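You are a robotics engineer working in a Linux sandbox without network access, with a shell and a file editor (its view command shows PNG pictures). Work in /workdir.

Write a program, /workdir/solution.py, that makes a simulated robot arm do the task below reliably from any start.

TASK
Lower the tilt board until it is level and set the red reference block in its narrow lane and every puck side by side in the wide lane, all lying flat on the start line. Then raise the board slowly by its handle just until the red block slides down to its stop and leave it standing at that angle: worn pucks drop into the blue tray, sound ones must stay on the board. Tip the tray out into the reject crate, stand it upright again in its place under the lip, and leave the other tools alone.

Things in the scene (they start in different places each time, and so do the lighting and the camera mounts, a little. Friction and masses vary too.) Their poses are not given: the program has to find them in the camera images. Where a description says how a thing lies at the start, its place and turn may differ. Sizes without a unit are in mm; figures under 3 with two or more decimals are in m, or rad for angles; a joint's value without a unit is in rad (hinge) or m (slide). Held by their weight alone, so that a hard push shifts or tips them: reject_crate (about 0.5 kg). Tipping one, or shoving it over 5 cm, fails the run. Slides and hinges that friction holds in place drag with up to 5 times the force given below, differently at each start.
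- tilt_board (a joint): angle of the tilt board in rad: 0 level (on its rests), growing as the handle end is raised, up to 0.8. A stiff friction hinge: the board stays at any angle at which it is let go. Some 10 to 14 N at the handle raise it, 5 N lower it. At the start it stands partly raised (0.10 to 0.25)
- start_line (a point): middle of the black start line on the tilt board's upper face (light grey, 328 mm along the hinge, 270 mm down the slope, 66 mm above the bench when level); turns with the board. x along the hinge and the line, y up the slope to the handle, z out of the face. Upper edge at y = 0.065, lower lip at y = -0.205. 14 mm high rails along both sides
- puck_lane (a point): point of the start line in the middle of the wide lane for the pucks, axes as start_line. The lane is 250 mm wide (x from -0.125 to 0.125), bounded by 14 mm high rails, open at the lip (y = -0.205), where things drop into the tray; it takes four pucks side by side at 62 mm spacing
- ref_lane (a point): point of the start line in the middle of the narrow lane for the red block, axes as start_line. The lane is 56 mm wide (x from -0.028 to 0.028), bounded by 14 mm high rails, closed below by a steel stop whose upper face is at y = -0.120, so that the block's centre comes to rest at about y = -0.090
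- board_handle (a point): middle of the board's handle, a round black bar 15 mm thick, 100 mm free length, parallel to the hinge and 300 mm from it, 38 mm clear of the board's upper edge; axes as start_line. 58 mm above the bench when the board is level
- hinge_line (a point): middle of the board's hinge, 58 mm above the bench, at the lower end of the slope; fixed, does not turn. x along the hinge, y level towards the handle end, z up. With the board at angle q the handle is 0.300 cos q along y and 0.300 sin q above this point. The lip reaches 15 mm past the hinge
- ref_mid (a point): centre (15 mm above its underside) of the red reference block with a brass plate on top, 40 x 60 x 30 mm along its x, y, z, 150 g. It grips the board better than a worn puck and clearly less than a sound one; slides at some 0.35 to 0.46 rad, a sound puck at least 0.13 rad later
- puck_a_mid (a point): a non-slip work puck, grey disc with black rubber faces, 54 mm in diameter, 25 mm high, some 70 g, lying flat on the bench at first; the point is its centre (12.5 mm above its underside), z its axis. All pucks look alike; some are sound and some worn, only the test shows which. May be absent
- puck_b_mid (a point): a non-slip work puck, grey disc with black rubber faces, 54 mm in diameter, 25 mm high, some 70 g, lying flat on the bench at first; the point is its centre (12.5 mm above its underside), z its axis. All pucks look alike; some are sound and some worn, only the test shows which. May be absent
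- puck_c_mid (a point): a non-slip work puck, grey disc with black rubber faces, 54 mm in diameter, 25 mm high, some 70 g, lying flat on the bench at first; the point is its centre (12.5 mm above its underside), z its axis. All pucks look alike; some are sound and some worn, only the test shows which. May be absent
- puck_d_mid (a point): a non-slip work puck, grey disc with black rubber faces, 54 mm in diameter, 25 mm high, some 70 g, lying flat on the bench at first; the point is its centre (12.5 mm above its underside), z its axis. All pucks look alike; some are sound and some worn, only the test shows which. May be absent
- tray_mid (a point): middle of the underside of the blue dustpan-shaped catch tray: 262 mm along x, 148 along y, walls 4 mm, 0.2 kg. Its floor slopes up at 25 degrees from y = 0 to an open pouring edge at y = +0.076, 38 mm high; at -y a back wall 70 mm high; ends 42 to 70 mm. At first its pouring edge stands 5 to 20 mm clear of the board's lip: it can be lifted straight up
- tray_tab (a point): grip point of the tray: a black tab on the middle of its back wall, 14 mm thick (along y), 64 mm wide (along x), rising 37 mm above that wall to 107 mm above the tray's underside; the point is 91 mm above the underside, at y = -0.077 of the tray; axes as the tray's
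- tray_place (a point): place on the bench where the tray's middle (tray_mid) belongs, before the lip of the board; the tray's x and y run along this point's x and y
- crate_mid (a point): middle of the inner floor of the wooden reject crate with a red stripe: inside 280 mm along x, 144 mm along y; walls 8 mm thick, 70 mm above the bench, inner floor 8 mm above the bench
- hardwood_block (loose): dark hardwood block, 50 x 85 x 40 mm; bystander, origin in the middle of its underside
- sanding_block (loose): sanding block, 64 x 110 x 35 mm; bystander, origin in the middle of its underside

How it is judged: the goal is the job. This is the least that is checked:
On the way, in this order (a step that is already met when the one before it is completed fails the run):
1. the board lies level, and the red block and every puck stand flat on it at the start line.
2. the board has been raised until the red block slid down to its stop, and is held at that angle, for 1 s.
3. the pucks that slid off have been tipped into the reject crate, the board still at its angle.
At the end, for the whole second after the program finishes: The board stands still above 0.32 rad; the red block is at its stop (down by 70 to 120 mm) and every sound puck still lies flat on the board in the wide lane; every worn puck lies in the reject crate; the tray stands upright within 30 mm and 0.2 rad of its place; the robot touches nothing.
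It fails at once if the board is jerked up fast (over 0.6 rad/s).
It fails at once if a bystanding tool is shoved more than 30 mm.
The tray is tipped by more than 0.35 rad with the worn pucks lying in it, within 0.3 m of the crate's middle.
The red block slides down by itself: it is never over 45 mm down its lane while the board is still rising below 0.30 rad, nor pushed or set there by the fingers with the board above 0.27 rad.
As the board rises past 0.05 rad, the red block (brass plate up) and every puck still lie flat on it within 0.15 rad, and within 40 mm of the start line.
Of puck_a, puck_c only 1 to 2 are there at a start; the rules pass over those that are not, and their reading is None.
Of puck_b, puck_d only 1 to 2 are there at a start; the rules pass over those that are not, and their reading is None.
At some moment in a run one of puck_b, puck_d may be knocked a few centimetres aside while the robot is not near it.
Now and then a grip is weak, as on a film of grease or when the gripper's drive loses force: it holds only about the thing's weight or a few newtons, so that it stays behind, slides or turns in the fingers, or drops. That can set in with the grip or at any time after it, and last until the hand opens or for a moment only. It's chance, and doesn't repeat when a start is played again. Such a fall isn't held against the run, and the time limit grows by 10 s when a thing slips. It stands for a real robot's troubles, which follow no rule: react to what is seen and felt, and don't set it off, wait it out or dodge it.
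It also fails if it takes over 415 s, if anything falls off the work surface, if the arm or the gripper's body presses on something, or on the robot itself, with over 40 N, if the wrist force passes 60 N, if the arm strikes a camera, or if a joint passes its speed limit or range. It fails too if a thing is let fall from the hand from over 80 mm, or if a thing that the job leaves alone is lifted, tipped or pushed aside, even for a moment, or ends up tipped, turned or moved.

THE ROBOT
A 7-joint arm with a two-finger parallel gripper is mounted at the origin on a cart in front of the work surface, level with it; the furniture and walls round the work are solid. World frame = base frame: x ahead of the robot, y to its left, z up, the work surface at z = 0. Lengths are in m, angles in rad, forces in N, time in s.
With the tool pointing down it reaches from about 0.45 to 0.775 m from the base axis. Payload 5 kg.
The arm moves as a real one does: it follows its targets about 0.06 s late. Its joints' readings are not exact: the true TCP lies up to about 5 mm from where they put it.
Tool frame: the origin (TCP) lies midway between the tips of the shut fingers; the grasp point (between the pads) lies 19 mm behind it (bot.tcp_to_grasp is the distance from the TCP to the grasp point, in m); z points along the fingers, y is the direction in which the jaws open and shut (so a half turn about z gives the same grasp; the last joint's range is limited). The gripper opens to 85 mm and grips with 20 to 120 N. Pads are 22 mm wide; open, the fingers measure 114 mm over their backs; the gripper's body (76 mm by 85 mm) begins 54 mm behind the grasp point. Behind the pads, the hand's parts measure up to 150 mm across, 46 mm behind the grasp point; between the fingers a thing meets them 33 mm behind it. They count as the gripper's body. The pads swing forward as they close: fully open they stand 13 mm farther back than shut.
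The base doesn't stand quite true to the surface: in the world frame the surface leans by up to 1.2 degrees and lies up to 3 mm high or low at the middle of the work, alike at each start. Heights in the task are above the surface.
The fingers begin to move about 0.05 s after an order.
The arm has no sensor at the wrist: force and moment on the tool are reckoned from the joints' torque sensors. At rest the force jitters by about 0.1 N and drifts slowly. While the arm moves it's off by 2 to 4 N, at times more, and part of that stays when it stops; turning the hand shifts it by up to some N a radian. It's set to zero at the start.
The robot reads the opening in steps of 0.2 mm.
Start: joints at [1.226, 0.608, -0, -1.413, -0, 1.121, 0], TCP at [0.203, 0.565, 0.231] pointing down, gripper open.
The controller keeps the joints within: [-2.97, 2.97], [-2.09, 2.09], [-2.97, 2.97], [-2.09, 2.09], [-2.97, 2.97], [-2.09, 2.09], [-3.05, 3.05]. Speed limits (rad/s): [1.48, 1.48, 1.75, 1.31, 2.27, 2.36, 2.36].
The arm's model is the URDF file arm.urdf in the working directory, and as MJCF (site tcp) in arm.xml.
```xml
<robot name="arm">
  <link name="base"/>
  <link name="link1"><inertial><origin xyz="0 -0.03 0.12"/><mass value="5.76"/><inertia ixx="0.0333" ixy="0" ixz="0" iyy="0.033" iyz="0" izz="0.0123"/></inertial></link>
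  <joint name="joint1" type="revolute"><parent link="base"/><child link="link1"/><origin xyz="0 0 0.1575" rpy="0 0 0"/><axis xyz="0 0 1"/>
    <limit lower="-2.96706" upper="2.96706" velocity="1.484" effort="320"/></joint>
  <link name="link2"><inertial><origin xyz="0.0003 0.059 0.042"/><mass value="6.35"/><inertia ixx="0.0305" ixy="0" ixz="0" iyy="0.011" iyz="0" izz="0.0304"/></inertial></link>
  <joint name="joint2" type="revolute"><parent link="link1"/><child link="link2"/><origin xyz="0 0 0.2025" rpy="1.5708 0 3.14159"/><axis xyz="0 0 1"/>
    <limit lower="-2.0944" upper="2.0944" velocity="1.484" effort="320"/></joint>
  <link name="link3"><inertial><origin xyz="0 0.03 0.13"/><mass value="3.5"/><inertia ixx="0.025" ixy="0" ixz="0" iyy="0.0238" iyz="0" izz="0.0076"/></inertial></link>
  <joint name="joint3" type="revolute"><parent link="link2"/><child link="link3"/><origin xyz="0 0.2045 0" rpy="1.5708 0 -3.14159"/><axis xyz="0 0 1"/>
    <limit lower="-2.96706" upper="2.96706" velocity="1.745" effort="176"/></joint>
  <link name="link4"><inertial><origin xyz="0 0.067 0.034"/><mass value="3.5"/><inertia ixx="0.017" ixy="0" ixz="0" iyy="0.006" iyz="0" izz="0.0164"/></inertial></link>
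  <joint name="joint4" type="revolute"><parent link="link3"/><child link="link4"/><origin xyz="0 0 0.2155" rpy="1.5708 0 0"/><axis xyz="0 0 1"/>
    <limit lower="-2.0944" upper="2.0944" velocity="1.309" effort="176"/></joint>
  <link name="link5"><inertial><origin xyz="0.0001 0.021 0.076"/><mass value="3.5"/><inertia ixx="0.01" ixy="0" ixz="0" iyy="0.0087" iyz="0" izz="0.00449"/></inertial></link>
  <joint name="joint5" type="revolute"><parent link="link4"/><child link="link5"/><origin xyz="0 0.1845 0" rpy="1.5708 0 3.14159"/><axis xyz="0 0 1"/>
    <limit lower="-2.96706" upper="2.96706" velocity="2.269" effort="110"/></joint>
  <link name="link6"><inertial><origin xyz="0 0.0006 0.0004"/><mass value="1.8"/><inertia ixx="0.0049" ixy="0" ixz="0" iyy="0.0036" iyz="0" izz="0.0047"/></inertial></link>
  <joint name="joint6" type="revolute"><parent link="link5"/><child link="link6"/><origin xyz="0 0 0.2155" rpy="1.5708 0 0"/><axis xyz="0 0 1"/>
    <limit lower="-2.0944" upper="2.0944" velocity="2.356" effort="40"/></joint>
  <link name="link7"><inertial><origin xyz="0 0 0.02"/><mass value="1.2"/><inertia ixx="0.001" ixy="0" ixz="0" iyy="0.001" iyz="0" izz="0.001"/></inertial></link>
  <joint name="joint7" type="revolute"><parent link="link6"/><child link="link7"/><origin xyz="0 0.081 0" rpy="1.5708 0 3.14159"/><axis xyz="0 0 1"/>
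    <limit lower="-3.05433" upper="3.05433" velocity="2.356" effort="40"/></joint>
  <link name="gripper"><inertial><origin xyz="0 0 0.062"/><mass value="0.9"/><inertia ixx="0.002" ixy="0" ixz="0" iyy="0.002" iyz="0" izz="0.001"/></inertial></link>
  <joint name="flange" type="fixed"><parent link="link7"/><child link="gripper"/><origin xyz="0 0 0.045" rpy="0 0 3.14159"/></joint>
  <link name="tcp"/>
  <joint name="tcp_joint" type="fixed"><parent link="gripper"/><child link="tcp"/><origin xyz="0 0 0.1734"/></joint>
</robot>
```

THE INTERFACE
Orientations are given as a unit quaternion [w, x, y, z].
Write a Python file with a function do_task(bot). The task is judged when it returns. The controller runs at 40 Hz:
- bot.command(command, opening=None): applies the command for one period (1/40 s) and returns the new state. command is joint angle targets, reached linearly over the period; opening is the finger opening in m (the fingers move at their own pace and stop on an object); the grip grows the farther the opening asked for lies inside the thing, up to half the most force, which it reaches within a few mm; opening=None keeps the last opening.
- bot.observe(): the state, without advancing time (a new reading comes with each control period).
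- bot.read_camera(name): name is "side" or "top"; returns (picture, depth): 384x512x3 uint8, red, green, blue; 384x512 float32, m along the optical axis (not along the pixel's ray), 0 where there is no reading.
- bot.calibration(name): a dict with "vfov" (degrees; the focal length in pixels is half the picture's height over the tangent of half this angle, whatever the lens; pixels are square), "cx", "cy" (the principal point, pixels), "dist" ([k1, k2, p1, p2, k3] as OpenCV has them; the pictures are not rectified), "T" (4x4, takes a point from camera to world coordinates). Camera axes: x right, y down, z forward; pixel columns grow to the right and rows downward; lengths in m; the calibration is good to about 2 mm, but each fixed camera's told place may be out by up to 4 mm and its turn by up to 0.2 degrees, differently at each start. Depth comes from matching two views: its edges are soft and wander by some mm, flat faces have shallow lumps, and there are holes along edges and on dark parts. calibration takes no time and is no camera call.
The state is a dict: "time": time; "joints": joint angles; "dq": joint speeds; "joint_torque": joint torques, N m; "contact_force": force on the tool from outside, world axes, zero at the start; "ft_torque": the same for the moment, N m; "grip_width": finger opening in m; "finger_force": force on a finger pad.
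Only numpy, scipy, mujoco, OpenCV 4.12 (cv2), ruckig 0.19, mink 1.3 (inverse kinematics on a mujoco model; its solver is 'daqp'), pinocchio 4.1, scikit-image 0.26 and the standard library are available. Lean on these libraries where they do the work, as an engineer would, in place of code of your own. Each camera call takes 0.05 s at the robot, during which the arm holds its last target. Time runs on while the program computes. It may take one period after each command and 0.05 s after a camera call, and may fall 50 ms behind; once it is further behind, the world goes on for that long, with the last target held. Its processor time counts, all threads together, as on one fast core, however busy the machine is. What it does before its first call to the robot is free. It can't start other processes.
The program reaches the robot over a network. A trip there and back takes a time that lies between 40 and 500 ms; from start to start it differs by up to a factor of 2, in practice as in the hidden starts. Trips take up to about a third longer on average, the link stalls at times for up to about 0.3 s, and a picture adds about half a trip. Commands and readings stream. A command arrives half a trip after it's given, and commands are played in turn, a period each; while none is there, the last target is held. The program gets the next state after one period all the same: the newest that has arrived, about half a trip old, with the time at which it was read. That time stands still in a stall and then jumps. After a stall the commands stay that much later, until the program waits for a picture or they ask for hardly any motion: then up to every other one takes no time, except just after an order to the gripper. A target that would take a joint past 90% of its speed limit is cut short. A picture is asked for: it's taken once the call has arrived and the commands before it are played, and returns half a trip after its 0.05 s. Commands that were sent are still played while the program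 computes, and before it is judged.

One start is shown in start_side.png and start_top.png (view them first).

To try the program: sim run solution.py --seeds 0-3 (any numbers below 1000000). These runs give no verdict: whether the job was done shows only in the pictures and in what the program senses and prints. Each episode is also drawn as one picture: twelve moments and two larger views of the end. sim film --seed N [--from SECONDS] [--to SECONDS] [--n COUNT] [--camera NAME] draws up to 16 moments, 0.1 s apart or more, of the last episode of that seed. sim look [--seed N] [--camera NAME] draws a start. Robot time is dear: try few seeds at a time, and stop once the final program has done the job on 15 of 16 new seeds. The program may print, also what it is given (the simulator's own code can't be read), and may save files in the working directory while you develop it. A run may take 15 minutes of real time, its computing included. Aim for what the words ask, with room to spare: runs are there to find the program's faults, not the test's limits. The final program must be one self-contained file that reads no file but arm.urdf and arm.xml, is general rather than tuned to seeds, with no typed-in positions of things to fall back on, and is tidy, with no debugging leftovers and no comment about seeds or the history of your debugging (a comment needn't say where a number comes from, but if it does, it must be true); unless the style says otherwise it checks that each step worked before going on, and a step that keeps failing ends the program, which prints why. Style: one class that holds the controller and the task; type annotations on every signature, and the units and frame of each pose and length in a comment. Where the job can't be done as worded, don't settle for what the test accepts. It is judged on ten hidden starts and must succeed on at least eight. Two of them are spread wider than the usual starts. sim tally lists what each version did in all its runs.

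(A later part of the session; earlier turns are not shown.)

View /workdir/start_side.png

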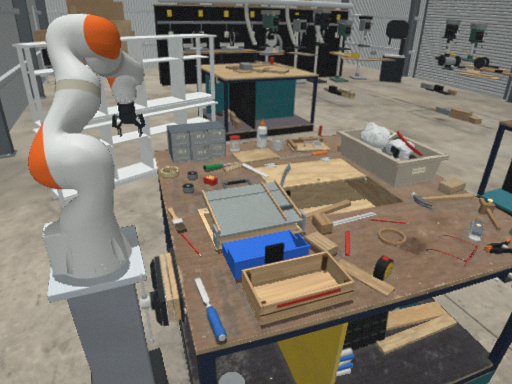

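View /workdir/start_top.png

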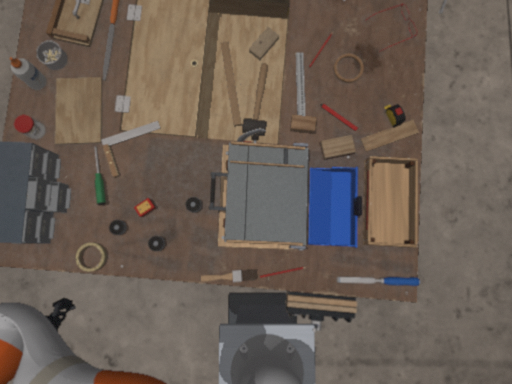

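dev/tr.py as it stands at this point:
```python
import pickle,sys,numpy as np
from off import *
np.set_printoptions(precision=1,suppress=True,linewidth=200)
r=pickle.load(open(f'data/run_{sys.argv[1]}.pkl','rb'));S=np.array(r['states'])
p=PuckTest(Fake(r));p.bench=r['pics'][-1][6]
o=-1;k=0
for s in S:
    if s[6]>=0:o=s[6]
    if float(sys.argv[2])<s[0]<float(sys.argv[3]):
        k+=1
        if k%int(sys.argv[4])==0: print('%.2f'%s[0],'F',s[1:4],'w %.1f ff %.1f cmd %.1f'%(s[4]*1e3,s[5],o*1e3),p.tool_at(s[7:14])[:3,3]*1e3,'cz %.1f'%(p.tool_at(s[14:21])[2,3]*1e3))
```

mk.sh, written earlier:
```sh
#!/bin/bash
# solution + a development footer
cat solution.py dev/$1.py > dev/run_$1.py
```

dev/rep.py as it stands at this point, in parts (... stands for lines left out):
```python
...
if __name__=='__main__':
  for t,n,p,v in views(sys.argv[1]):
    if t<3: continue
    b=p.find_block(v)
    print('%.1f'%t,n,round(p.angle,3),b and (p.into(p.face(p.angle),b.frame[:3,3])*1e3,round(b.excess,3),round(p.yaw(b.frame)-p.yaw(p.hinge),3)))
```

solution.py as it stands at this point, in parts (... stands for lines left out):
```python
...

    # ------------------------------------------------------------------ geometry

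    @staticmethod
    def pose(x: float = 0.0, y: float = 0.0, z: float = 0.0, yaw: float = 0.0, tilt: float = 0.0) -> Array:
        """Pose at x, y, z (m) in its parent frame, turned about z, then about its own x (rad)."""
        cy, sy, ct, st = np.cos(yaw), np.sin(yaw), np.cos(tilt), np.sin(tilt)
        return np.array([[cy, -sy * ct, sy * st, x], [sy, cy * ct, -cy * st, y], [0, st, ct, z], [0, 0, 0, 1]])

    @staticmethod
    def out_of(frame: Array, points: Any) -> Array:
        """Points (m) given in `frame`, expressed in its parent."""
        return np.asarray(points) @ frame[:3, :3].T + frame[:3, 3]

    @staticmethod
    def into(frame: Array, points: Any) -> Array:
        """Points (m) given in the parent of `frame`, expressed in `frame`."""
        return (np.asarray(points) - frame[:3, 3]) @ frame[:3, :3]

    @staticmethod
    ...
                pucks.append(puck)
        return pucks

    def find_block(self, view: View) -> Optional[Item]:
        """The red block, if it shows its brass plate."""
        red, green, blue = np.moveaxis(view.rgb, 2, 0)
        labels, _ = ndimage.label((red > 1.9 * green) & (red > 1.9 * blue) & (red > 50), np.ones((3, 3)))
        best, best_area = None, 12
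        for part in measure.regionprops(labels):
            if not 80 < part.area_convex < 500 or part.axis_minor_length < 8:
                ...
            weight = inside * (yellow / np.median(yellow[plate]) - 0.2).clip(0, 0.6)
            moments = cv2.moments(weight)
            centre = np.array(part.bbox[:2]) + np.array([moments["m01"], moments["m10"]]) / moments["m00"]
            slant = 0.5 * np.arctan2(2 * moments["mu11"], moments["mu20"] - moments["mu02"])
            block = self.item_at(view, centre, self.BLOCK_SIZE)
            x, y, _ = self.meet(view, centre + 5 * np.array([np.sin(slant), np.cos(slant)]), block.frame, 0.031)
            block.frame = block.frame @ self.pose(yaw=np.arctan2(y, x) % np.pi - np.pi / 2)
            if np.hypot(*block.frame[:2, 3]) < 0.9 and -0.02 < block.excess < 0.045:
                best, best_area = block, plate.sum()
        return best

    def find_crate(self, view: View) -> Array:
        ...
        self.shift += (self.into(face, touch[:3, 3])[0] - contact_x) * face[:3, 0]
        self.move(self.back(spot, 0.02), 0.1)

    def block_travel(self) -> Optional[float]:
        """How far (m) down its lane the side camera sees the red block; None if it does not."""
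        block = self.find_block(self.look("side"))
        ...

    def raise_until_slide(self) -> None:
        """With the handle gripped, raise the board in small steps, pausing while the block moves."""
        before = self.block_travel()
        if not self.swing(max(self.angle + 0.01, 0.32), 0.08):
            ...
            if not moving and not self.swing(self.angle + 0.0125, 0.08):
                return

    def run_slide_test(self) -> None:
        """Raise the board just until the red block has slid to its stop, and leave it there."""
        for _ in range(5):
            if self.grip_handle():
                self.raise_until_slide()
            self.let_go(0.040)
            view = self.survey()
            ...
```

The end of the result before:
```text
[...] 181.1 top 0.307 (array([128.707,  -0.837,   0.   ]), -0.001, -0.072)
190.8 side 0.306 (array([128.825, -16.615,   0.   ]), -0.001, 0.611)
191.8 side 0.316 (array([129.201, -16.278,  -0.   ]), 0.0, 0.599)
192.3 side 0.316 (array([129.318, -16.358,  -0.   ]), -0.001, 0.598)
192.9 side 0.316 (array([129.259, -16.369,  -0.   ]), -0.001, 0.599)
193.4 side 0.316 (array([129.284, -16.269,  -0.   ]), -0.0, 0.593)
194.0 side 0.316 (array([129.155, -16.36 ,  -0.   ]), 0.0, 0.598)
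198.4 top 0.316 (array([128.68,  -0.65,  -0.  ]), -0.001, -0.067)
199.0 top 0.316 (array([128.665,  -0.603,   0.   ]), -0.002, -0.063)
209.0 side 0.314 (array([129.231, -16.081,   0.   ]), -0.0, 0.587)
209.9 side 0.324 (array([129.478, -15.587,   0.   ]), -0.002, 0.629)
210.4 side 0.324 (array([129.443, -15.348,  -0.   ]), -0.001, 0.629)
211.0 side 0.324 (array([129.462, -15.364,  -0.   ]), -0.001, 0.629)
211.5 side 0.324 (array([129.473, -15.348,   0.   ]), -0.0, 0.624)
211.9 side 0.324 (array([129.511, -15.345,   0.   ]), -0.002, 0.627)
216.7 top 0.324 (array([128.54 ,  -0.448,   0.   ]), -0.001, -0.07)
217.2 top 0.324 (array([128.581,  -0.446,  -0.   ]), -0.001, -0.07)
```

```bash
cd /workdir; python3 - <<'E'
s=open('solution.py').read()
a=s.index("            slant = 0.5"); b=s.index("            if np.hypot(*block.frame[:2, 3]) < 0.9")
s=s[:a]+'''            block = self.item_at(view, centre, self.BLOCK_SIZE)
            pixel = np.array([self.meet(view, centre + step, block.frame, block.size[2])[:2] for step in np.eye(2)])
            spread = [[moments["mu02"], moments["mu11"]], [moments["mu11"], moments["mu20"]]]
            x, y = np.linalg.eigh(pixel.T @ spread @ pixel)[1][:, 1]  # the plate's long way
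            block.frame = block.frame @ self.pose(yaw=np.arctan2(y, x) % np.pi - np.pi / 2)
'''+s[b:]
s=s.replace('''    def find_block(self, view: View) -> Optional[Item]:
        """The red block, if it shows its brass plate."""
        red, green, blue = np.moveaxis(view.rgb, 2, 0)
        labels, _ = ndimage.label((red > 1.9 * green) & (red > 1.9 * blue) & (red > 50), np.ones((3, 3)))
''','''    @staticmethod
    def reddish(view: View) -> Array:
        """Mask of the red pixels."""
        return view.rgb[..., 0] > np.maximum(1.9 * view.rgb[..., 1:].max(2), 50)

    def find_block(self, view: View) -> Optional[Item]:
        """The red block, if it shows its brass plate."""
        red, green, blue = np.moveaxis(view.rgb, 2, 0)
        labels, _ = ndimage.label(self.reddish(view), np.ones((3, 3)))
''')
a=s.index("    def block_travel"); b=s.index("    def run_slide_test")
s=s[:a]+'''    def block_from_side(self) -> Optional[float]:
        """How far (m) down the narrow lane the side camera sees its red; None if it sees none."""
        view = self.look("side")
        x, y = np.meshgrid(np.arange(-0.03, 0.031, 0.003), np.arange(-0.16, 0.08, 0.003))  # m, from the lane's middle
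        lane = np.c_[x.ravel() + self.BLOCK_LANE_X, y.ravel(), np.full(x.size, 0.018)]
        red = self.sample(view, self.reddish(view).astype(float), self.out_of(self.face(self.angle), lane))
        return float(-np.average(lane[:, 1], weights=red)) if red.sum() > 40 else None

    def raise_until_slide(self, travel: float) -> None:
        """With the handle gripped, raise the board in small steps, pausing while the block moves.

        `travel` (m) is how far down its lane the block is to begin with. Ends when the block is seen
        at its stop, when it is not seen at all, or when the handle slips out.
        """
        if not self.swing(max(self.angle, 0.25), 0.08):
            return
        seen = self.block_from_side()
        bias = 0.0 if seen is None else np.clip(seen - travel, -0.02, 0.02)  # m, of the side view
        held = self.swing(max(self.angle + 0.012, 0.32), 0.05)
        while held and self.angle < 0.6:
            seen = self.block_from_side()
            if seen is None:
                return
            moving, travel = seen - bias - travel > 0.004, seen - bias
            if moving:
                self.hold(0.3)
            elif travel > 0.07:
                self.hold(1.5)
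                return
            else:
                held = self.swing(self.angle + 0.012, 0.05)
                self.hold(0.3)

'''+s[b:]
s=s.replace('''        for _ in range(5):
            if self.grip_handle():
                self.raise_until_slide()''','''        travel = 0.0  # m down the lane
        for _ in range(6):
            if self.grip_handle():
                self.raise_until_slide(travel)''')
open('solution.py','w').write(s)
s=open('dev/log.py').read()
s=s.replace("block_travel","block_from_side")
open('dev/log.py','w').write(s)
s=open('dev/rep.py').read()
s=s.replace("    b=p.find_block(v)\n","    b=p.find_block(v)\n    if n=='side': print(p.block_from_side(),p.reddish(v)[170:230,250:310].sum())\n")
open('dev/rep.py','w').write(s)
E
python3 dev/rep.py 4286_357 | head -36; rm data/log_*; dev/mk.sh log; time sim run dev/run_log.py --seeds 1-2; cat data/log_*
```

```text
21.5 top 0.012 (array([-15.684, 297.631, -71.856]), -0.005, 1.184)
22.0 top 0.012 (array([-15.623, 297.628, -71.856]), -0.002, 1.184)
44.0 top 0.0 (array([-15.617, 298.394, -66.   ]), -0.001, 1.191)
44.6 top 0.0 (array([-15.677, 298.359, -66.   ]), -0.003, 1.184)
64.1 top 0.0 (array([128.874,  -1.126,   0.   ]), -0.002, 0.016)
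64.6 top 0.0 (array([128.919,  -1.198,   0.   ]), -0.001, 0.011)
78.9 top 0.0 (array([128.89 ,  -1.145,   0.   ]), -0.001, 0.005)
79.4 top 0.0 (array([128.891,  -1.06 ,   0.   ]), -0.003, 0.014)
101.1 top 0.0 (array([128.891,  -1.19 ,   0.   ]), -0.001, 0.009)
101.6 top 0.0 (array([128.866,  -1.154,   0.   ]), -0.001, 0.014)
122.9 top 0.0 (array([128.88 ,  -1.127,   0.   ]), -0.001, 0.011)
123.4 top 0.0 (array([128.879,  -1.184,   0.   ]), -0.002, 0.015)
0.02322304273045278 72
133.2 side 0.0 None
0.017861152995973253 22
137.9 side 0.29 (array([128.163, -14.194,  -0.   ]), -0.003, 0.4)
0.01857421211650004 22
138.4 side 0.29 (array([128.338, -14.586,  -0.   ]), -0.002, 0.41)
0.01850963387294197 24
138.8 side 0.29 (array([128.172, -14.226,  -0.   ]), -0.001, 0.406)
0.01817841294325931 22
139.5 side 0.29 (array([128.213, -14.438,   0.   ]), -0.001, 0.411)
0.01817841294325931 22
140.1 side 0.29 (array([128.173, -14.292,  -0.   ]), -0.0, 0.42)
144.6 top 0.29 (array([128.718,  -0.607,  -0.   ]), -0.001, -0.013)
145.2 top 0.29 (array([128.68 ,  -0.631,   0.   ]), -0.001, -0.007)
0.01841451791414024 23
154.9 side 0.291 (array([128.14 , -14.601,  -0.   ]), 0.0, 0.403)
0.019439996054800138 21
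155.9 side 0.301 (array([128.646, -16.366,  -0.   ]), -0.001, 0.499)
0.01971814340292928 22
156.3 side 0.301 (array([128.658, -16.419,   0.   ]), -0.0, 0.516)
0.019439996054800138 21
156.9 side 0.301 (array([128.722, -16.465,  -0.   ]), -0.003, 0.505)
0.019439996054800138 21
157.4 side 0.301 (array([128.773, -16.447,   0.   ]), 0.001, 0.5)
seed 1: ran (180.97 s, 0.68 s of it while the program computed)
  peaks (forces smoothed over 0.04 s; joint_speed as a share of its limit): {'wrist_N': 26.3, 'joint_speed': 0.68}
  printed:
    board at 0.446 rad, red block 90 mm down its lane
    done
    log 4286_357 wall 305, pictures 25 in 47
seed 2: ran (198.92 s, 0.52 s of it while the program computed)
  peaks (forces smoothed over 0.04 s; joint_speed as a share of its limit): {'wrist_N': 25.66, 'joint_speed': 0.62}
  printed:
    the grip feels weak (11 N)
    board at 0.476 rad, red block 89 mm down its lane
    done
    log 4130_289 wall 362, pictures 28 in 52
seed 1 drawn, picture: /workdir/pics/film_13_1.png
seed 2 drawn, picture: /workdir/pics/film_13_2.png
2 run
   0.7 board_angle pk0 w85.4 ff0 0.1289 (was 0.0000)
   0.7 board_angle pk0 w85.4 ff0 0.1292 (was 0.0000)
   0.7 find_pucks pk0 w85.4 ff0 w[632.8 282. ] e1 w[554.8 380.4] e1 w[442.6 489.6] e-1
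   9.6 grip pk16 w12.1 ff64 True
   9.8 grip_handle pk13 w12.1 ff64 True shift [0.2 1.9 0.3]
  15.2 creep pk15 w12.1 ff66 touch
  19.8 board_angle pk0 w40.0 ff0 0.0033 (was 0.0120)
  19.8 level_board pk27 w40.0 ff0 None shift [0.2 1.9 0.3]
  31.9 creep pk14 w0.0 ff6 touch
  36.5 creep pk22 w0.0 ff9 touch
  37.1 touch_board pk23 w0.0 ff0 None shift [-3.1  2.2  0.7]
  40.7 find_pucks pk0 w0.0 ff0 w[632.9 281.9] e0 w[554.8 380.4] e-0 w[442.6 489.6] e-1
  40.7 find_block pk0 w0.0 ff0 w[401.6 417. ] e1 yaw 0.811
  40.7 choose_grasp pk0 w0.0 ff0 gap 28 lean -0.15 w 0.060 True
  47.7 creep pk2 w82.0 ff0 free
  49.2 grip pk17 w58.9 ff63 True
  50.4 pick pk19 w58.7 ff64 True
  55.2 ease_grip pk0 w59.8 ff10 True
  58.4 place pk15 w78.0 ff0 None
  61.9 find_pucks pk0 w78.0 ff0 w[632.8 282. ] e2 w[554.9 380.4] e-2 w[414.5 524.4] e3
  61.9 find_block pk0 w78.0 ff0 B[126.2  -0.7] e-1 yaw 0.006
  61.9 choose_grasp pk0 w78.0 ff0 gap 14 lean 0.00 w 0.054 True
  69.5 creep pk6 w76.0 ff0 free
  71.0 grip pk11 w52.1 ff62 True
  72.1 pick pk10 w52.1 ff63 True
  75.9 ease_grip pk1 w53.6 ff7 True
  79.1 place pk8 w71.9 ff0 None
  82.3 find_pucks pk0 w71.9 ff0 B[27.8 -0.2] e3 w[554.8 380.4] e2 w[414.5 524.5] e4
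  82.3 find_block pk0 w71.9 ff0 B[126.2  -0.7] e0 yaw 0.008
  82.3 choose_grasp pk0 w71.9 ff0 gap 83 lean 0.00 w 0.054 True
  89.7 creep pk5 w76.0 ff0 free
  92.4 grip pk40 w52.1 ff61 True
  93.5 pick pk43 w52.1 ff63 True
  97.8 ease_grip pk1 w53.6 ff7 True
 100.8 place pk17 w71.9 ff0 None
 104.0 find_pucks pk0 w71.9 ff0 B[27.8 -0.2] e1 B[-34.    0.2] e2 w[414.5 524.5] e3
 104.0 find_block pk0 w71.9 ff0 B[126.1  -0.7] e2 yaw 0.008
 104.0 choose_grasp pk0 w71.9 ff0 gap 18 lean 0.00 w 0.054 True
 111.6 creep pk2 w76.0 ff0 free
 113.1 grip pk38 w52.1 ff62 True
 114.3 pick pk39 w52.1 ff63 True
 119.2 ease_grip pk0 w53.6 ff7 True
 122.3 place pk11 w71.9 ff0 None
 125.3 find_pucks pk0 w71.9 ff0 B[27.8 -0.2] e2 B[-34.    0.2] e1 B[-92.1   0.7] e-1
 125.3 find_block pk0 w71.9 ff0 B[126.1  -0.7] e-2 yaw 0.006
 134.2 grip pk9 w12.1 ff60 True
 134.3 grip_handle pk10 w12.1 ff60 True shift [-3.1  2.2  0.7]
 138.4 block_from_side pk0 w12.1 ff59 8.8 at 0.250
 140.6 block_from_side pk0 w12.1 ff59 6.7 at 0.320
 141.7 block_from_side pk0 w12.1 ff59 4.7 at 0.332
 143.0 block_from_side pk0 w12.1 ff59 7.3 at 0.344
 144.3 block_from_side pk0 w12.1 ff60 8.7 at 0.356
 145.5 block_from_side pk0 w12.1 ff60 5.1 at 0.368
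 146.8 block_from_side pk0 w12.1 ff60 8.5 at 0.380
 148.0 block_from_side pk0 w12.1 ff60 6.1 at 0.392
 149.1 block_from_side pk0 w12.1 ff60 5.5 at 0.404
 150.6 block_from_side pk0 w12.1 ff60 6.1 at 0.416
 151.8 block_from_side pk0 w12.1 ff60 5.2 at 0.428
 153.1 block_from_side pk0 w12.1 ff60 4.3 at 0.440
 154.3 block_from_side pk0 w12.1 ff60 4.5 at 0.452
 155.6 block_from_side pk0 w12.1 ff60 4.0 at 0.464
 156.8 block_from_side pk0 w12.1 ff60 40.8 at 0.476
 157.6 block_from_side pk0 w12.1 ff60 87.6 at 0.476
 158.2 block_from_side pk0 w12.1 ff60 87.2 at 0.476
 159.7 raise_until_slide pk22 w12.1 ff60 None
 164.9 board_angle pk0 w40.0 ff0 0.4759 (was 0.4760)
 164.9 find_block pk0 w40.0 ff0 B[125.6 -89. ] e-2 yaw 0.027
 166.6 find_tray pk0 w40.0 ff0 [ -30.  -113.4  -58. ] rot [0.  0.  4.6]
 166.6 tray_loaded pk0 w40.0 ff0 True
 174.4 grip pk28 w13.2 ff59 True
 176.1 lift_tray pk28 w13.2 ff58 True
 184.0 pour pk10 w13.0 ff59 True
 188.6 ease_grip pk1 w13.8 ff11 True
 190.7 stand_tray pk12 w13.8 ff13 True
 197.3 find_tray pk0 w46.0 ff0 [ -29.8 -104.8  -58. ] rot [ 0.   0.  -0.8]
 197.3 tray_loaded pk0 w46.0 ff0 False
   0.8 board_angle pk0 w85.4 ff0 0.0979 (was 0.0000)
   0.8 board_angle pk0 w85.4 ff0 0.0981 (was 0.0000)
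   0.8 find_pucks pk0 w85.4 ff0 w[483.6 525.8] e1 w[452.9 331.4] e1
  11.9 grip pk13 w12.2 ff61 True
  12.1 grip_handle pk15 w12.2 ff61 True shift [-0.1 -1.5 -0.2]
  18.8 creep pk15 w12.2 ff63 touch
  23.3 board_angle pk0 w40.0 ff0 -0.0025 (was 0.0120)
  23.3 level_board pk28 w40.0 ff0 None shift [-0.1 -1.5 -0.2]
  34.8 creep pk15 w0.0 ff7 touch
  41.4 creep pk25 w0.0 ff11 touch
  42.0 touch_board pk32 w0.0 ff0 None shift [ 3.2 -1.7  0.8]
  45.5 find_pucks pk0 w0.0 ff0 w[452.9 331.4] e2 w[454.6 488.8] e2
  45.5 find_block pk0 w0.0 ff0 w[568.9 436.6] e-1 yaw 1.191
  45.5 choose_grasp pk0 w0.0 ff0 gap 28 lean -0.15 w 0.060 True
  52.9 creep pk3 w82.0 ff0 free
  54.6 grip pk5 w58.7 ff66 True
  55.8 pick pk11 w58.7 ff66 True
  60.3 ease_grip pk1 w59.8 ff9 True
  63.6 place pk17 w78.0 ff0 None
  67.2 find_pucks pk0 w78.0 ff0 w[452.9 331.4] e2 w[454.6 488.8] e1
  67.2 find_block pk0 w78.0 ff0 B[129.   -1.3] e0 yaw 0.010
  67.2 choose_grasp pk0 w78.0 ff0 gap 26 lean 0.00 w 0.054 True
  74.7 creep pk4 w76.0 ff0 free
  76.2 grip pk55 w52.1 ff60 True
  77.4 pick pk57 w51.9 ff63 True
  81.5 ease_grip pk0 w53.6 ff7 True
  84.8 place pk14 w71.9 ff0 None
  88.0 find_pucks pk0 w71.9 ff0 B[-2.9 -0.2] e1 w[454.6 488.8] e-0
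  88.0 find_block pk0 w71.9 ff0 B[129.   -1.3] e-1 yaw 0.001
  88.0 choose_grasp pk0 w71.9 ff0 gap 27 lean 0.00 w 0.054 True
  95.4 creep pk4 w76.0 ff0 free
  96.9 grip pk6 w52.1 ff62 True
  98.1 pick pk11 w51.9 ff63 True
 102.7 ease_grip pk1 w53.6 ff7 True
 105.9 place pk6 w71.9 ff0 None
 109.0 find_pucks pk0 w71.9 ff0 B[-2.9 -0.2] e2 B[-64.5   0.2] e-1
 109.0 find_block pk0 w71.9 ff0 B[129.   -1.3] e-2 yaw 0.014
 117.9 grip pk9 w12.1 ff60 True
 118.0 grip_handle pk13 w12.1 ff60 True shift [ 3.2 -1.6  0.8]
 122.2 block_from_side pk0 w12.1 ff59 19.6 at 0.250
 124.4 block_from_side pk0 w12.1 ff59 18.7 at 0.320
 125.7 block_from_side pk0 w12.1 ff59 17.9 at 0.332
 127.1 block_from_side pk0 w12.1 ff60 19.6 at 0.344
 128.5 block_from_side pk0 w12.1 ff60 18.5 at 0.356
 129.8 block_from_side pk0 w12.1 ff60 18.8 at 0.368
 131.1 block_from_side pk0 w12.1 ff60 16.7 at 0.380
 132.4 block_from_side pk0 w12.1 ff60 18.0 at 0.392
 133.7 block_from_side pk0 w12.1 ff60 17.6 at 0.404
 135.0 block_from_side pk0 w12.1 ff60 17.2 at 0.416
 136.4 block_from_side pk0 w12.1 ff60 16.4 at 0.428
 137.7 block_from_side pk0 w12.1 ff60 16.4 at 0.440
 139.0 block_from_side pk0 w12.1 ff60 50.7 at 0.452
 139.8 block_from_side pk0 w12.1 ff60 98.2 at 0.452
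 140.7 block_from_side pk0 w12.1 ff60 99.1 at 0.452
 142.2 raise_until_slide pk20 w12.1 ff60 None
 147.3 board_angle pk0 w40.0 ff0 0.4464 (was 0.4520)
 147.3 find_block pk0 w40.0 ff0 B[128.5 -89.8] e-2 yaw 0.014
 149.1 find_tray pk0 w40.0 ff0 [ -30.2 -107.4  -58. ] rot [0.  0.  0.2]
 149.1 tray_loaded pk0 w40.0 ff0 True
 156.6 grip pk25 w13.2 ff59 True
 158.3 lift_tray pk26 w13.2 ff58 True
 166.0 pour pk10 w13.2 ff59 True
 170.6 ease_grip pk1 w14.0 ff5 True
 172.7 stand_tray pk7 w14.0 ff6 True
 179.4 find_tray pk0 w46.0 ff0 [ -31.3 -106.3  -58. ] rot [ 0.   0.  -1.1]
 179.4 tray_loaded pk0 w46.0 ff0 False

real	6m22.301s
user	0m0.071s
sys	0m0.013s
```

View /workdir/pics/film_13_2.png

```bash
cd /workdir; python3 dev/tr.py 4286_357 75.3 76.3 1;echo; python3 dev/tr.py 4130_289 173.3 175.6 2; sim film --seed 2 --from 175 --to 190 --n 12; python3 - <<'E'
import sys; sys.path.insert(0,'dev')
from rep import *
out=[]
for k in ['4286_357','4130_289']:
    L=[(t,n,p,v,p.angle) for t,n,p,v in views(k)]
    row=[]
    for t,n,p,v,a in L[-2:]:
        p.angle=L[-1][4];row.append(allof(p,v)[390:900,600:1400])
    out.append(np.hstack(row))
    row=[cv2.resize(v.rgb[165:235,200:315,::-1].clip(0,255).astype(np.uint8),(800,487),interpolation=cv2.INTER_CUBIC) for t,n,p,v,a in L if n=='side']
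    out.append(np.hstack([row[0],row[-1]]))
cv2.imwrite('/tmp/a.png',np.vstack(out))
E
```

View /tmp/a.png

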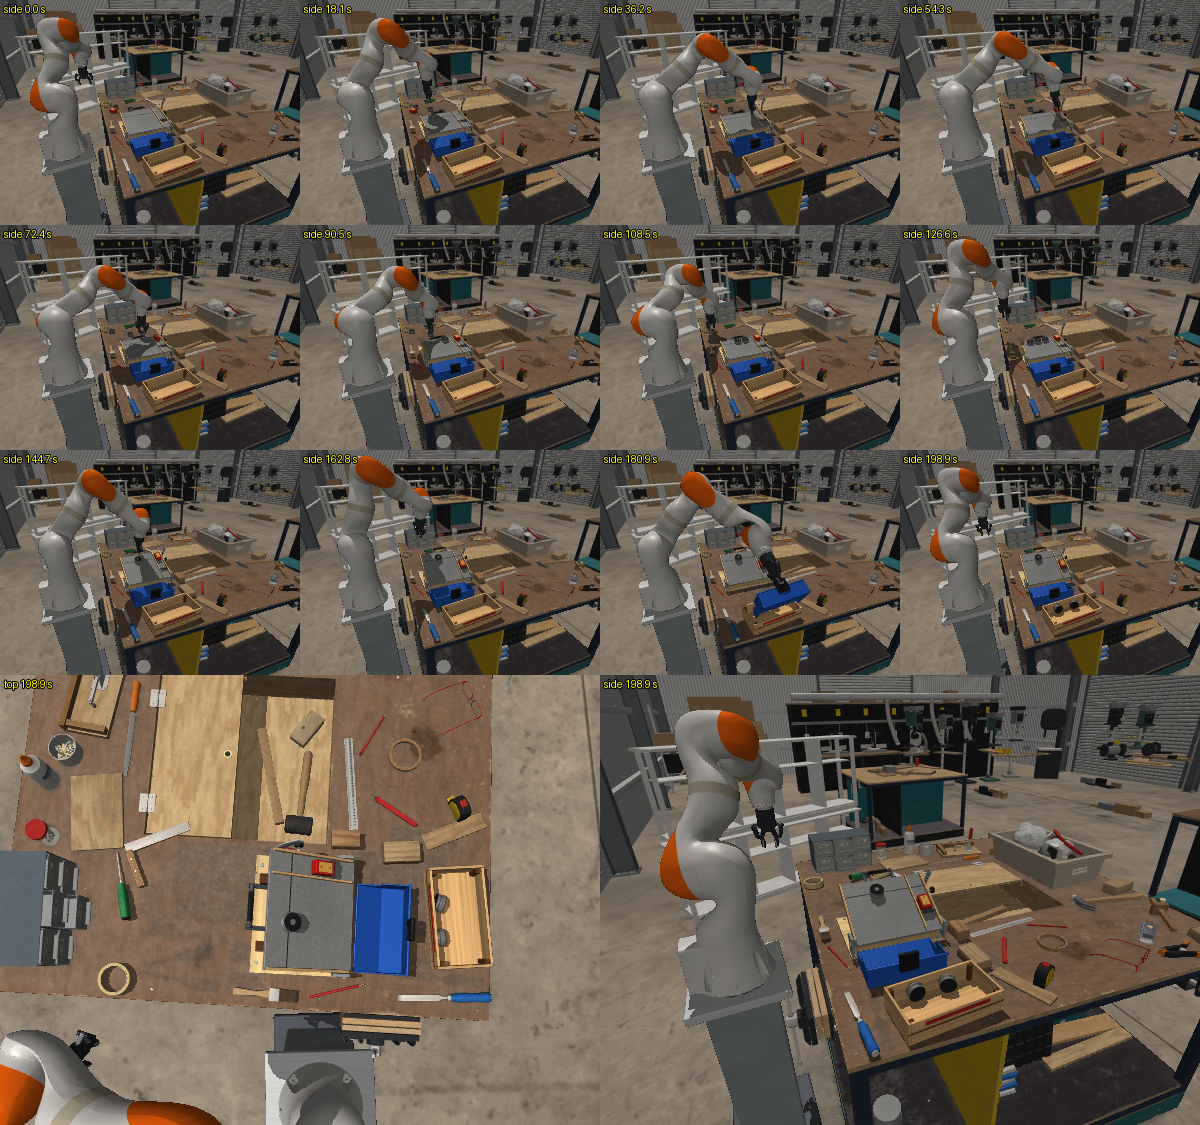

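```text
75.31 F [-4.3  0.8 -0.3] w 76.0 ff 0.0 cmd 46.0 [456.1 329.7   9.8] cz 4.8
75.33 F [-4.2  0.9 -0.2] w 76.0 ff 0.0 cmd 46.0 [456.1 329.7   9.2] cz 4.8
75.36 F [-4.   1.  -0.1] w 76.0 ff 0.0 cmd 46.0 [456.1 329.7   8.5] cz 4.8
75.38 F [-4.   1.6  0.7] w 76.0 ff 0.0 cmd 46.0 [456.1 329.7   7.8] cz 4.8
75.43 F [-3.9  1.   1. ] w 76.0 ff 0.0 cmd 46.0 [456.1 329.7   6.6] cz 4.8
75.46 F [-4.4  1.2  1.3] w 76.0 ff 0.0 cmd 46.0 [456.  329.7   6.1] cz 4.8
75.48 F [-4.5  1.1  1.6] w 76.0 ff 0.0 cmd 46.0 [456.  329.7   5.7] cz 4.8
75.51 F [-4.7  0.9  1.5] w 76.0 ff 0.0 cmd 46.0 [456.  329.7   5.4] cz 4.8
75.52 F [-4.8  1.2  1.8] w 76.0 ff 0.0 cmd 46.0 [456.  329.7   5.3] cz 4.8
75.54 F [-4.4  0.9  1.9] w 76.0 ff 0.0 cmd 46.0 [456.  329.7   5.2] cz 4.8
75.57 F [-4.   1.5  1.9] w 76.0 ff 0.0 cmd 46.0 [456.  329.7   5. ] cz 4.8
75.59 F [-4.1  1.4  2.1] w 76.0 ff 0.0 cmd 46.0 [456.  329.7   4.9] cz 4.8
75.62 F [-4.1  1.5  2.1] w 76.0 ff 0.0 cmd 46.0 [456.  329.7   4.8] cz 4.8
75.65 F [-4.1  1.4  2.1] w 75.5 ff 0.0 cmd 46.0 [456.1 329.7   4.8] cz 4.8
75.67 F [-4.3  1.4  2.1] w 72.5 ff 0.0 cmd 46.0 [456.  329.7   4.8] cz 4.8
75.70 F [-4.2  1.3  2.3] w 69.1 ff 0.0 cmd 46.0 [456.1 329.7   4.8] cz 4.8
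75.72 F [-4.1  1.5  2.1] w 65.6 ff 0.0 cmd 46.0 [456.1 329.7   4.8] cz 4.8
75.75 F [-4.1  1.5  2.2] w 62.0 ff 0.0 cmd 46.0 [456.  329.7   4.8] cz 4.8
75.77 F [-4.2  1.5  2.1] w 59.5 ff 0.0 cmd 46.0 [456.1 329.7   4.8] cz 4.8
75.79 F [-4.2  1.5  2.2] w 56.0 ff 0.0 cmd 46.0 [456.1 329.7   4.8] cz 4.8
75.82 F [-11.2  -2.8  54.7] w 52.4 ff 52.9 cmd 46.0 [456.1 329.6   4.8] cz 4.8
75.84 F [-9.  -1.8 22.5] w 52.2 ff 58.6 cmd 46.0 [456.1 329.7   5.1] cz 4.8
75.87 F [-8.8 -1.1 20.1] w 52.1 ff 59.6 cmd 46.0 [456.1 329.7   5.2] cz 4.8
75.91 F [-8.7 -1.5 20.6] w 52.1 ff 59.6 cmd 46.0 [456.1 329.7   5.2] cz 4.8
75.93 F [-8.8 -1.6 20.5] w 52.1 ff 59.6 cmd 46.0 [456.1 329.7   5.2] cz 4.8
75.96 F [-8.7 -1.5 20.6] w 52.1 ff 59.6 cmd 46.0 [456.1 329.7   5.2] cz 4.8
75.98 F [-8.8 -1.4 20.4] w 52.1 ff 59.6 cmd 46.0 [456.1 329.7   5.2] cz 4.8
76.00 F [-8.7 -1.5 20.5] w 52.1 ff 59.6 cmd 46.0 [456.1 329.7   5.2] cz 4.8
76.03 F [-8.8 -1.6 20.4] w 52.1 ff 59.6 cmd 46.0 [456.  329.7   5.1] cz 4.8
76.05 F [-8.8 -1.4 20.6] w 52.1 ff 59.6 cmd 46.0 [456.1 329.7   5.2] cz 4.8
76.08 F [-8.9 -1.6 20.4] w 52.1 ff 59.6 cmd 46.0 [456.1 329.7   5.2] cz 4.8
76.10 F [-8.9 -1.5 20.3] w 52.1 ff 59.6 cmd 46.0 [456.1 329.7   5.2] cz 4.8
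76.10 F [-8.9 -1.5 20.3] w 52.1 ff 59.6 cmd 46.0 [456.1 329.7   5.2] cz 4.8
76.10 F [-8.9 -1.5 20.3] w 52.1 ff 59.6 cmd 46.0 [456.1 329.7   5.2] cz 4.8
76.10 F [-8.9 -1.5 20.3] w 52.1 ff 59.6 cmd 46.0 [456.1 329.7   5.2] cz 4.8
76.12 F [-8.8 -1.6 20.4] w 52.1 ff 59.6 cmd 46.0 [456.1 329.7   5.2] cz 4.8
76.14 F [-8.9 -1.5 20.4] w 52.1 ff 59.6 cmd 46.0 [456.1 329.7   5.2] cz 4.8
76.17 F [-8.8 -1.5 20.5] w 52.1 ff 59.6 cmd 46.0 [456.1 329.7   5.1] cz 4.8
76.19 F [-8.7 -1.5 20.3] w 52.1 ff 59.6 cmd 46.0 [456.1 329.7   5.2] cz 4.8
76.22 F [-8.8 -1.6 20.4] w 52.1 ff 59.6 cmd 46.0 [456.1 329.7   5.2] cz 4.8

173.35 F [-2.4  0.2 -0.8] w 46.0 ff 0.0 cmd 46.0 [ 500.7 -277.3   91.2] cz 77.9
173.40 F [-2.4 -0.3 -1.2] w 46.0 ff 0.0 cmd 46.0 [ 500.6 -277.2   88.8] cz 77.7
173.46 F [-2.5 -1.1 -1.6] w 46.0 ff 0.0 cmd 46.0 [ 500.6 -277.2   85.9] cz 77.7
173.51 F [-2.6 -0.5 -1.9] w 46.0 ff 0.0 cmd 6.0 [ 500.6 -277.2   83.6] cz 77.7
173.53 F [-2.9 -1.  -1.6] w 46.0 ff 0.0 cmd 6.0 [ 500.6 -277.2   82.5] cz 77.7
173.58 F [-2.7  0.3 -1.8] w 46.0 ff 0.0 cmd 6.0 [ 500.6 -277.2   80.7] cz 77.7
173.62 F [-2.1 -0.6 -0.2] w 46.0 ff 0.0 cmd 6.0 [ 500.5 -277.2   79.7] cz 77.7
173.66 F [-2.5 -0.7 -0.2] w 46.0 ff 0.0 cmd 6.0 [ 500.5 -277.2   78.7] cz 77.7
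173.72 F [-2.3 -1.1 -0.3] w 46.0 ff 0.0 cmd 6.0 [ 500.5 -277.2   77.9] cz 77.7
173.78 F [-2.3 -1.3 -0.3] w 45.4 ff 0.0 cmd 6.0 [ 500.5 -277.2   77.6] cz 77.7
173.85 F [-2.2 -1.4 -0.2] w 35.2 ff 0.0 cmd 6.0 [ 500.6 -277.2   77.7] cz 77.7
173.90 F [-2.4 -1.3 -0.3] w 27.7 ff 0.0 cmd 6.0 [ 500.6 -277.2   77.7] cz 77.7
173.92 F [-2.2 -1.4 -0.3] w 25.3 ff 0.0 cmd 6.0 [ 500.6 -277.2   77.7] cz 77.7
173.97 F [-2.2 -1.5 -0.2] w 17.7 ff 0.0 cmd 6.0 [ 500.6 -277.2   77.7] cz 77.7
174.00 F [-6.7  3.4 25.8] w 13.2 ff 55.9 cmd 6.0 [ 500.6 -277.2   77.7] cz 77.7
174.03 F [-2.3 -1.3  1. ] w 13.2 ff 58.5 cmd 6.0 [ 500.7 -277.2   77.8] cz 77.7
174.08 F [-2.3 -0.8  3.6] w 13.2 ff 58.9 cmd 6.0 [ 500.7 -277.2   77.8] cz 77.7
174.19 F [-2.4 -0.9  3.6] w 13.2 ff 58.9 cmd 6.0 [ 500.7 -277.2   77.8] cz 77.7
174.25 F [-2.5 -0.9  3.7] w 13.2 ff 58.9 cmd 6.0 [ 500.7 -277.2   77.8] cz 77.7
174.31 F [-2.4 -0.8  3.6] w 13.2 ff 58.9 cmd 6.0 [ 500.7 -277.2   77.8] cz 77.7
174.36 F [-2.4 -0.9  3.6] w 13.2 ff 58.9 cmd 6.0 [ 500.7 -277.2   77.8] cz 77.7
174.39 F [-2.4 -0.9  3.6] w 13.2 ff 58.9 cmd 6.0 [ 500.7 -277.2   77.8] cz 77.7
174.44 F [-2.5 -0.9  3.6] w 13.2 ff 58.9 cmd 6.0 [ 500.7 -277.2   77.8] cz 77.7
174.49 F [-2.5 -1.   3.5] w 13.2 ff 58.9 cmd 6.0 [ 500.7 -277.2   77.8] cz 77.9
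174.54 F [-2.4 -0.8  3.6] w 13.2 ff 58.9 cmd 6.0 [ 500.7 -277.2   77.8] cz 78.5
174.62 F [-2.3 -0.9  3.6] w 13.2 ff 58.9 cmd 6.0 [ 500.7 -277.2   77.8] cz 79.9
174.67 F [-2.3 -1.   3.7] w 13.2 ff 58.9 cmd 6.0 [ 500.7 -277.2   77.8] cz 82.0
174.70 F [-2.4 -0.9  3.7] w 13.2 ff 58.9 cmd 6.0 [ 500.7 -277.2   77.8] cz 85.0
174.75 F [-2.1 -0.8  2.4] w 13.2 ff 58.9 cmd 6.0 [ 500.7 -277.2   77.8] cz 88.6
174.78 F [-1.9 -1.1 -0.3] w 13.2 ff 58.6 cmd 6.0 [ 500.6 -277.2   77.8] cz 92.5
174.81 F [-1.9 -0.9 -2.3] w 13.2 ff 58.3 cmd 6.0 [ 500.6 -277.2   77.9] cz 96.5
174.86 F [-2.4 -1.3 -4.6] w 13.2 ff 58.4 cmd 6.0 [ 500.5 -277.2   78.5] cz 100.4
174.93 F [-2.6 -1.3 -4. ] w 13.2 ff 58.4 cmd 6.0 [ 500.4 -277.3   80.7] cz 104.4
175.01 F [-2.4 -1.4 -4.4] w 13.2 ff 58.4 cmd 6.0 [ 500.4 -277.5   84.7] cz 108.4
175.06 F [ 0.3 -2.1 -3.2] w 13.2 ff 58.4 cmd 6.0 [ 500.5 -277.8   87.8] cz 112.3
175.09 F [-0.7 -1.8 -3.6] w 13.2 ff 58.4 cmd 6.0 [ 500.4 -277.9   89.8] cz 116.3
175.14 F [-2.4 -1.6 -2.4] w 13.2 ff 58.4 cmd 6.0 [ 500.4 -278.    93.4] cz 120.3
175.18 F [-2.2 -1.7 -3.4] w 13.2 ff 58.4 cmd 6.0 [ 500.4 -278.2   96.1] cz 124.2
175.22 F [-2.6 -1.5 -4.5] w 13.2 ff 58.4 cmd 6.0 [ 500.4 -278.5  100. ] cz 128.2
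175.32 F [-1.3 -2.  -5.1] w 13.2 ff 58.4 cmd 6.0 [ 500.3 -278.9  107.3] cz 132.2
175.36 F [-1.6 -2.4 -5.2] w 13.2 ff 58.4 cmd 6.0 [ 500.4 -279.1  110.7] cz 136.1
175.41 F [-1.8 -1.2 -4.2] w 13.2 ff 58.4 cmd 6.0 [ 500.3 -279.3  114.6] cz 140.1
175.46 F [-1.8 -0.3 -2.4] w 13.2 ff 58.4 cmd 6.0 [ 500.3 -279.5  118.6] cz 144.1
175.51 F [-2.5  0.5 -4.5] w 13.2 ff 58.4 cmd 6.0 [ 500.3 -279.8  122.6] cz 148.0
175.57 F [-2.1 -1.3 -4.7] w 13.2 ff 58.4 cmd 6.0 [ 500.3 -280.   127.2] cz 152.0
picture: /workdir/pics/part_0_2.png
2 [-0.001  0.003] 0.001 tray [-0.03  -0.107 -0.058] 0.002 crate [ 0.511 -0.365] 0.1 [0.076 0.101 0.172 0.197]
1 [-0.001] 0.001 tray [-0.031 -0.106 -0.058] -0.011 crate [ 0.511 -0.365] 0.1 [0.067 0.026 0.113 0.189]
3 [0.003 0.001 0.005] -0.003 tray [-0.03  -0.113 -0.058] 0.046 crate [ 0.534 -0.417] 0.04 [0.071 0.025 0.101 0.146]
1 [0.002] -0.002 tray [-0.03  -0.105 -0.058] -0.008 crate [ 0.534 -0.417] 0.04 [0.051 0.026 0.106 0.119]
```

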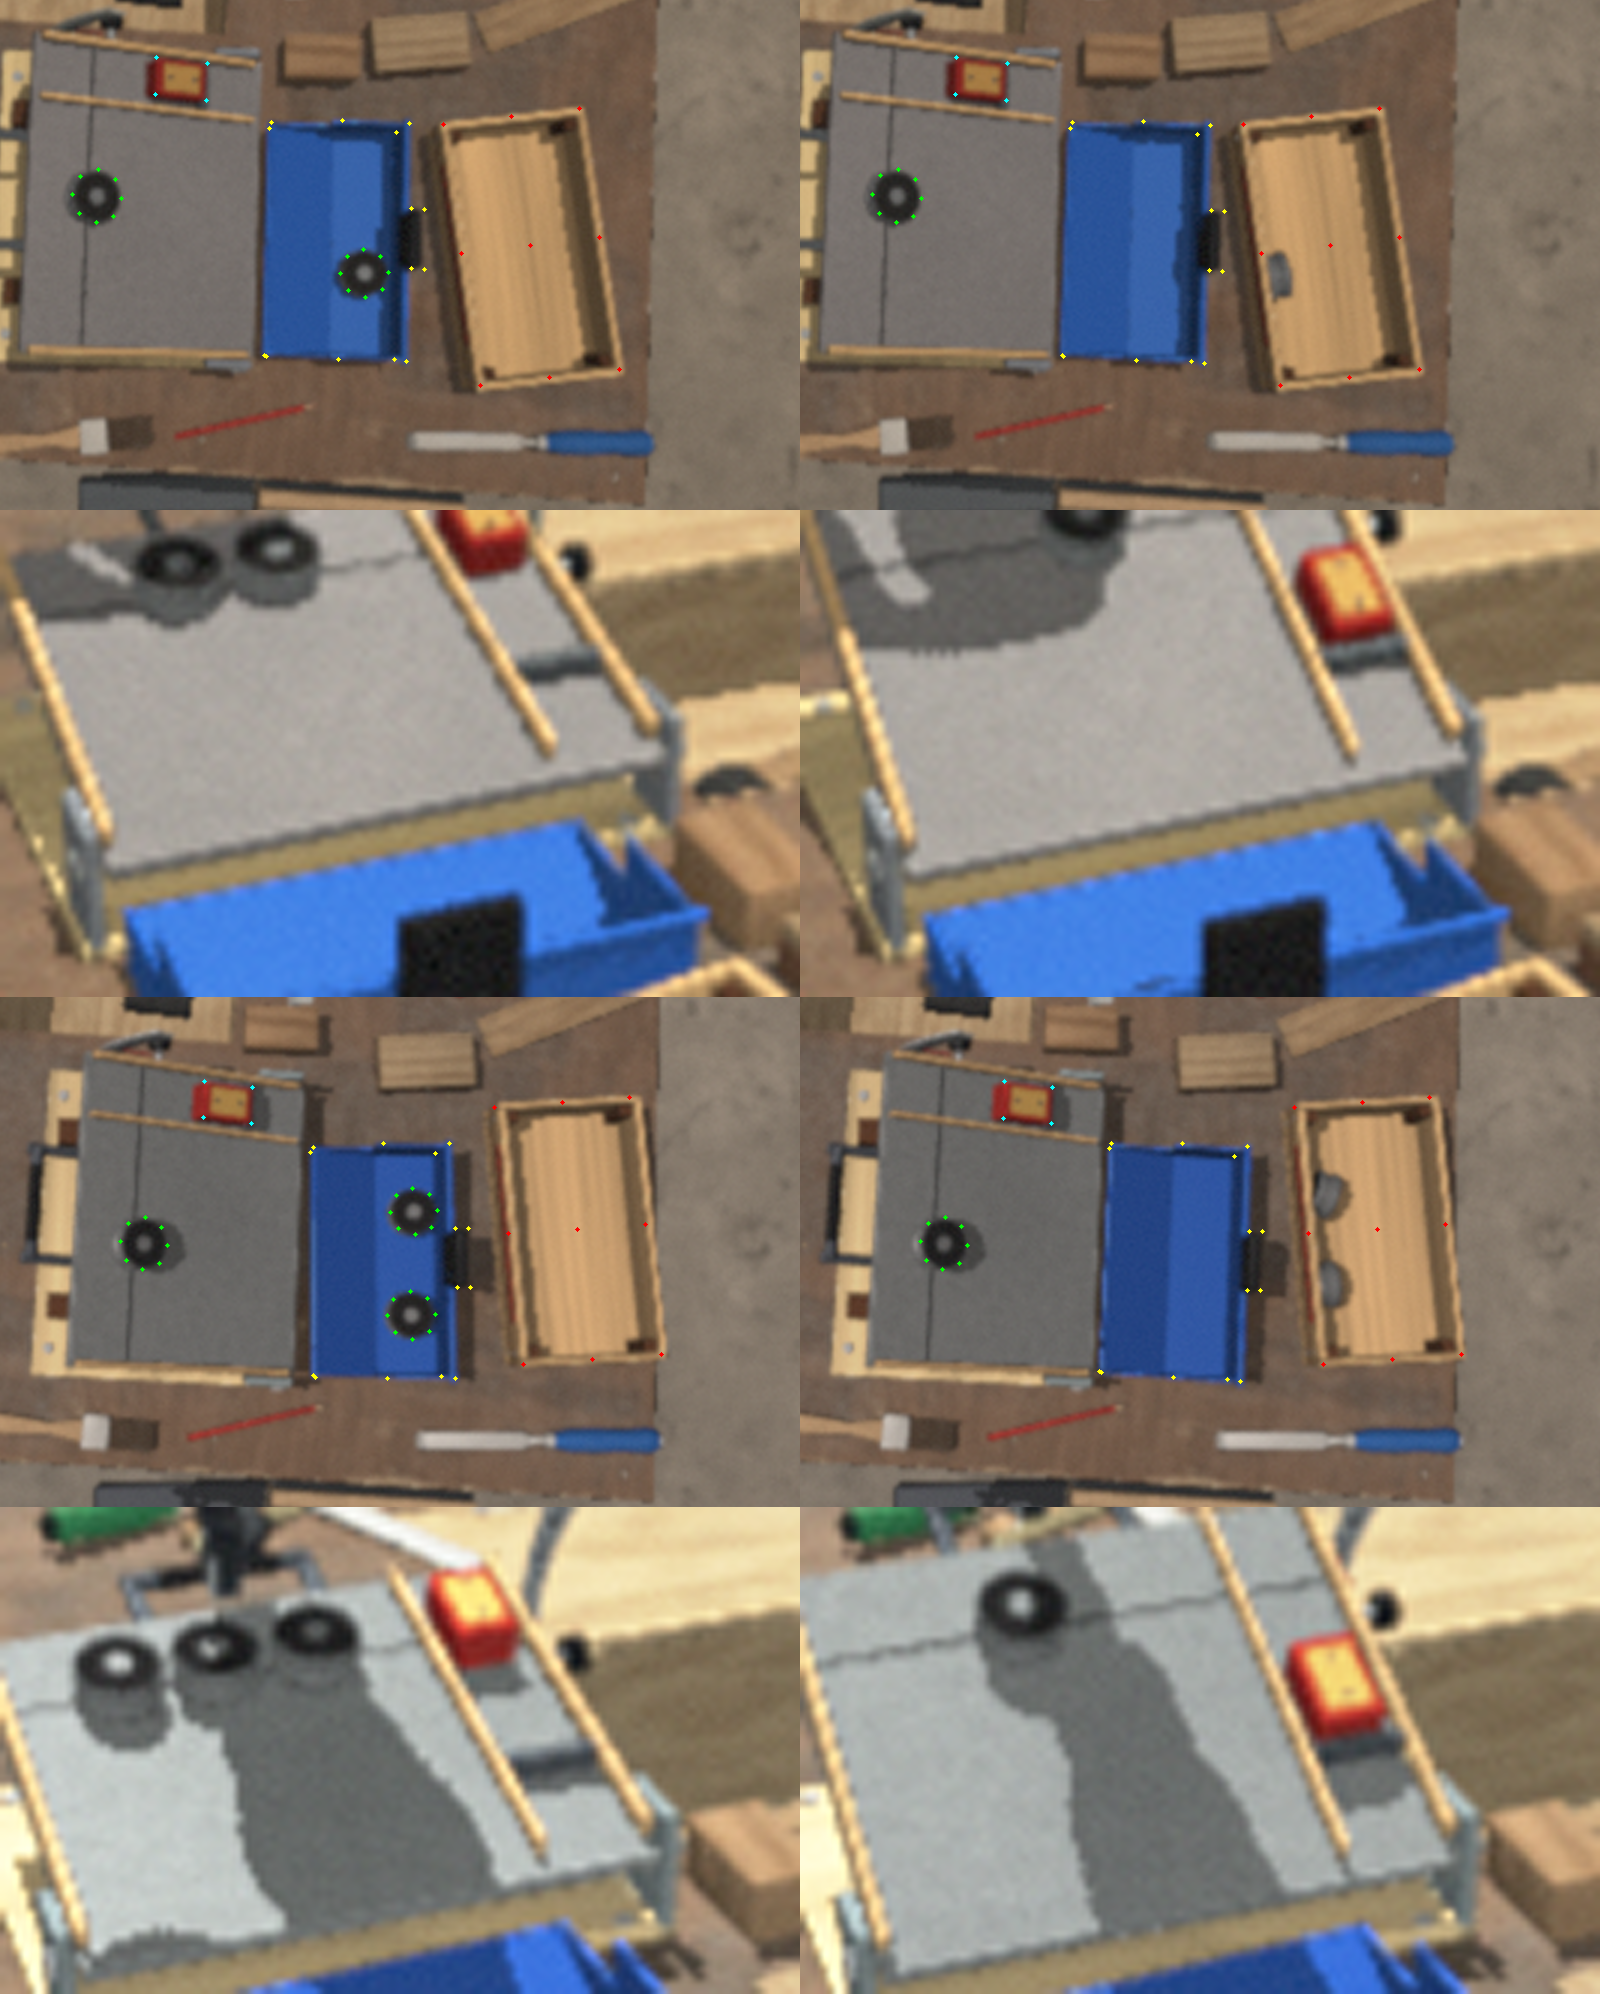

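View /workdir/pics/part_0_2.png

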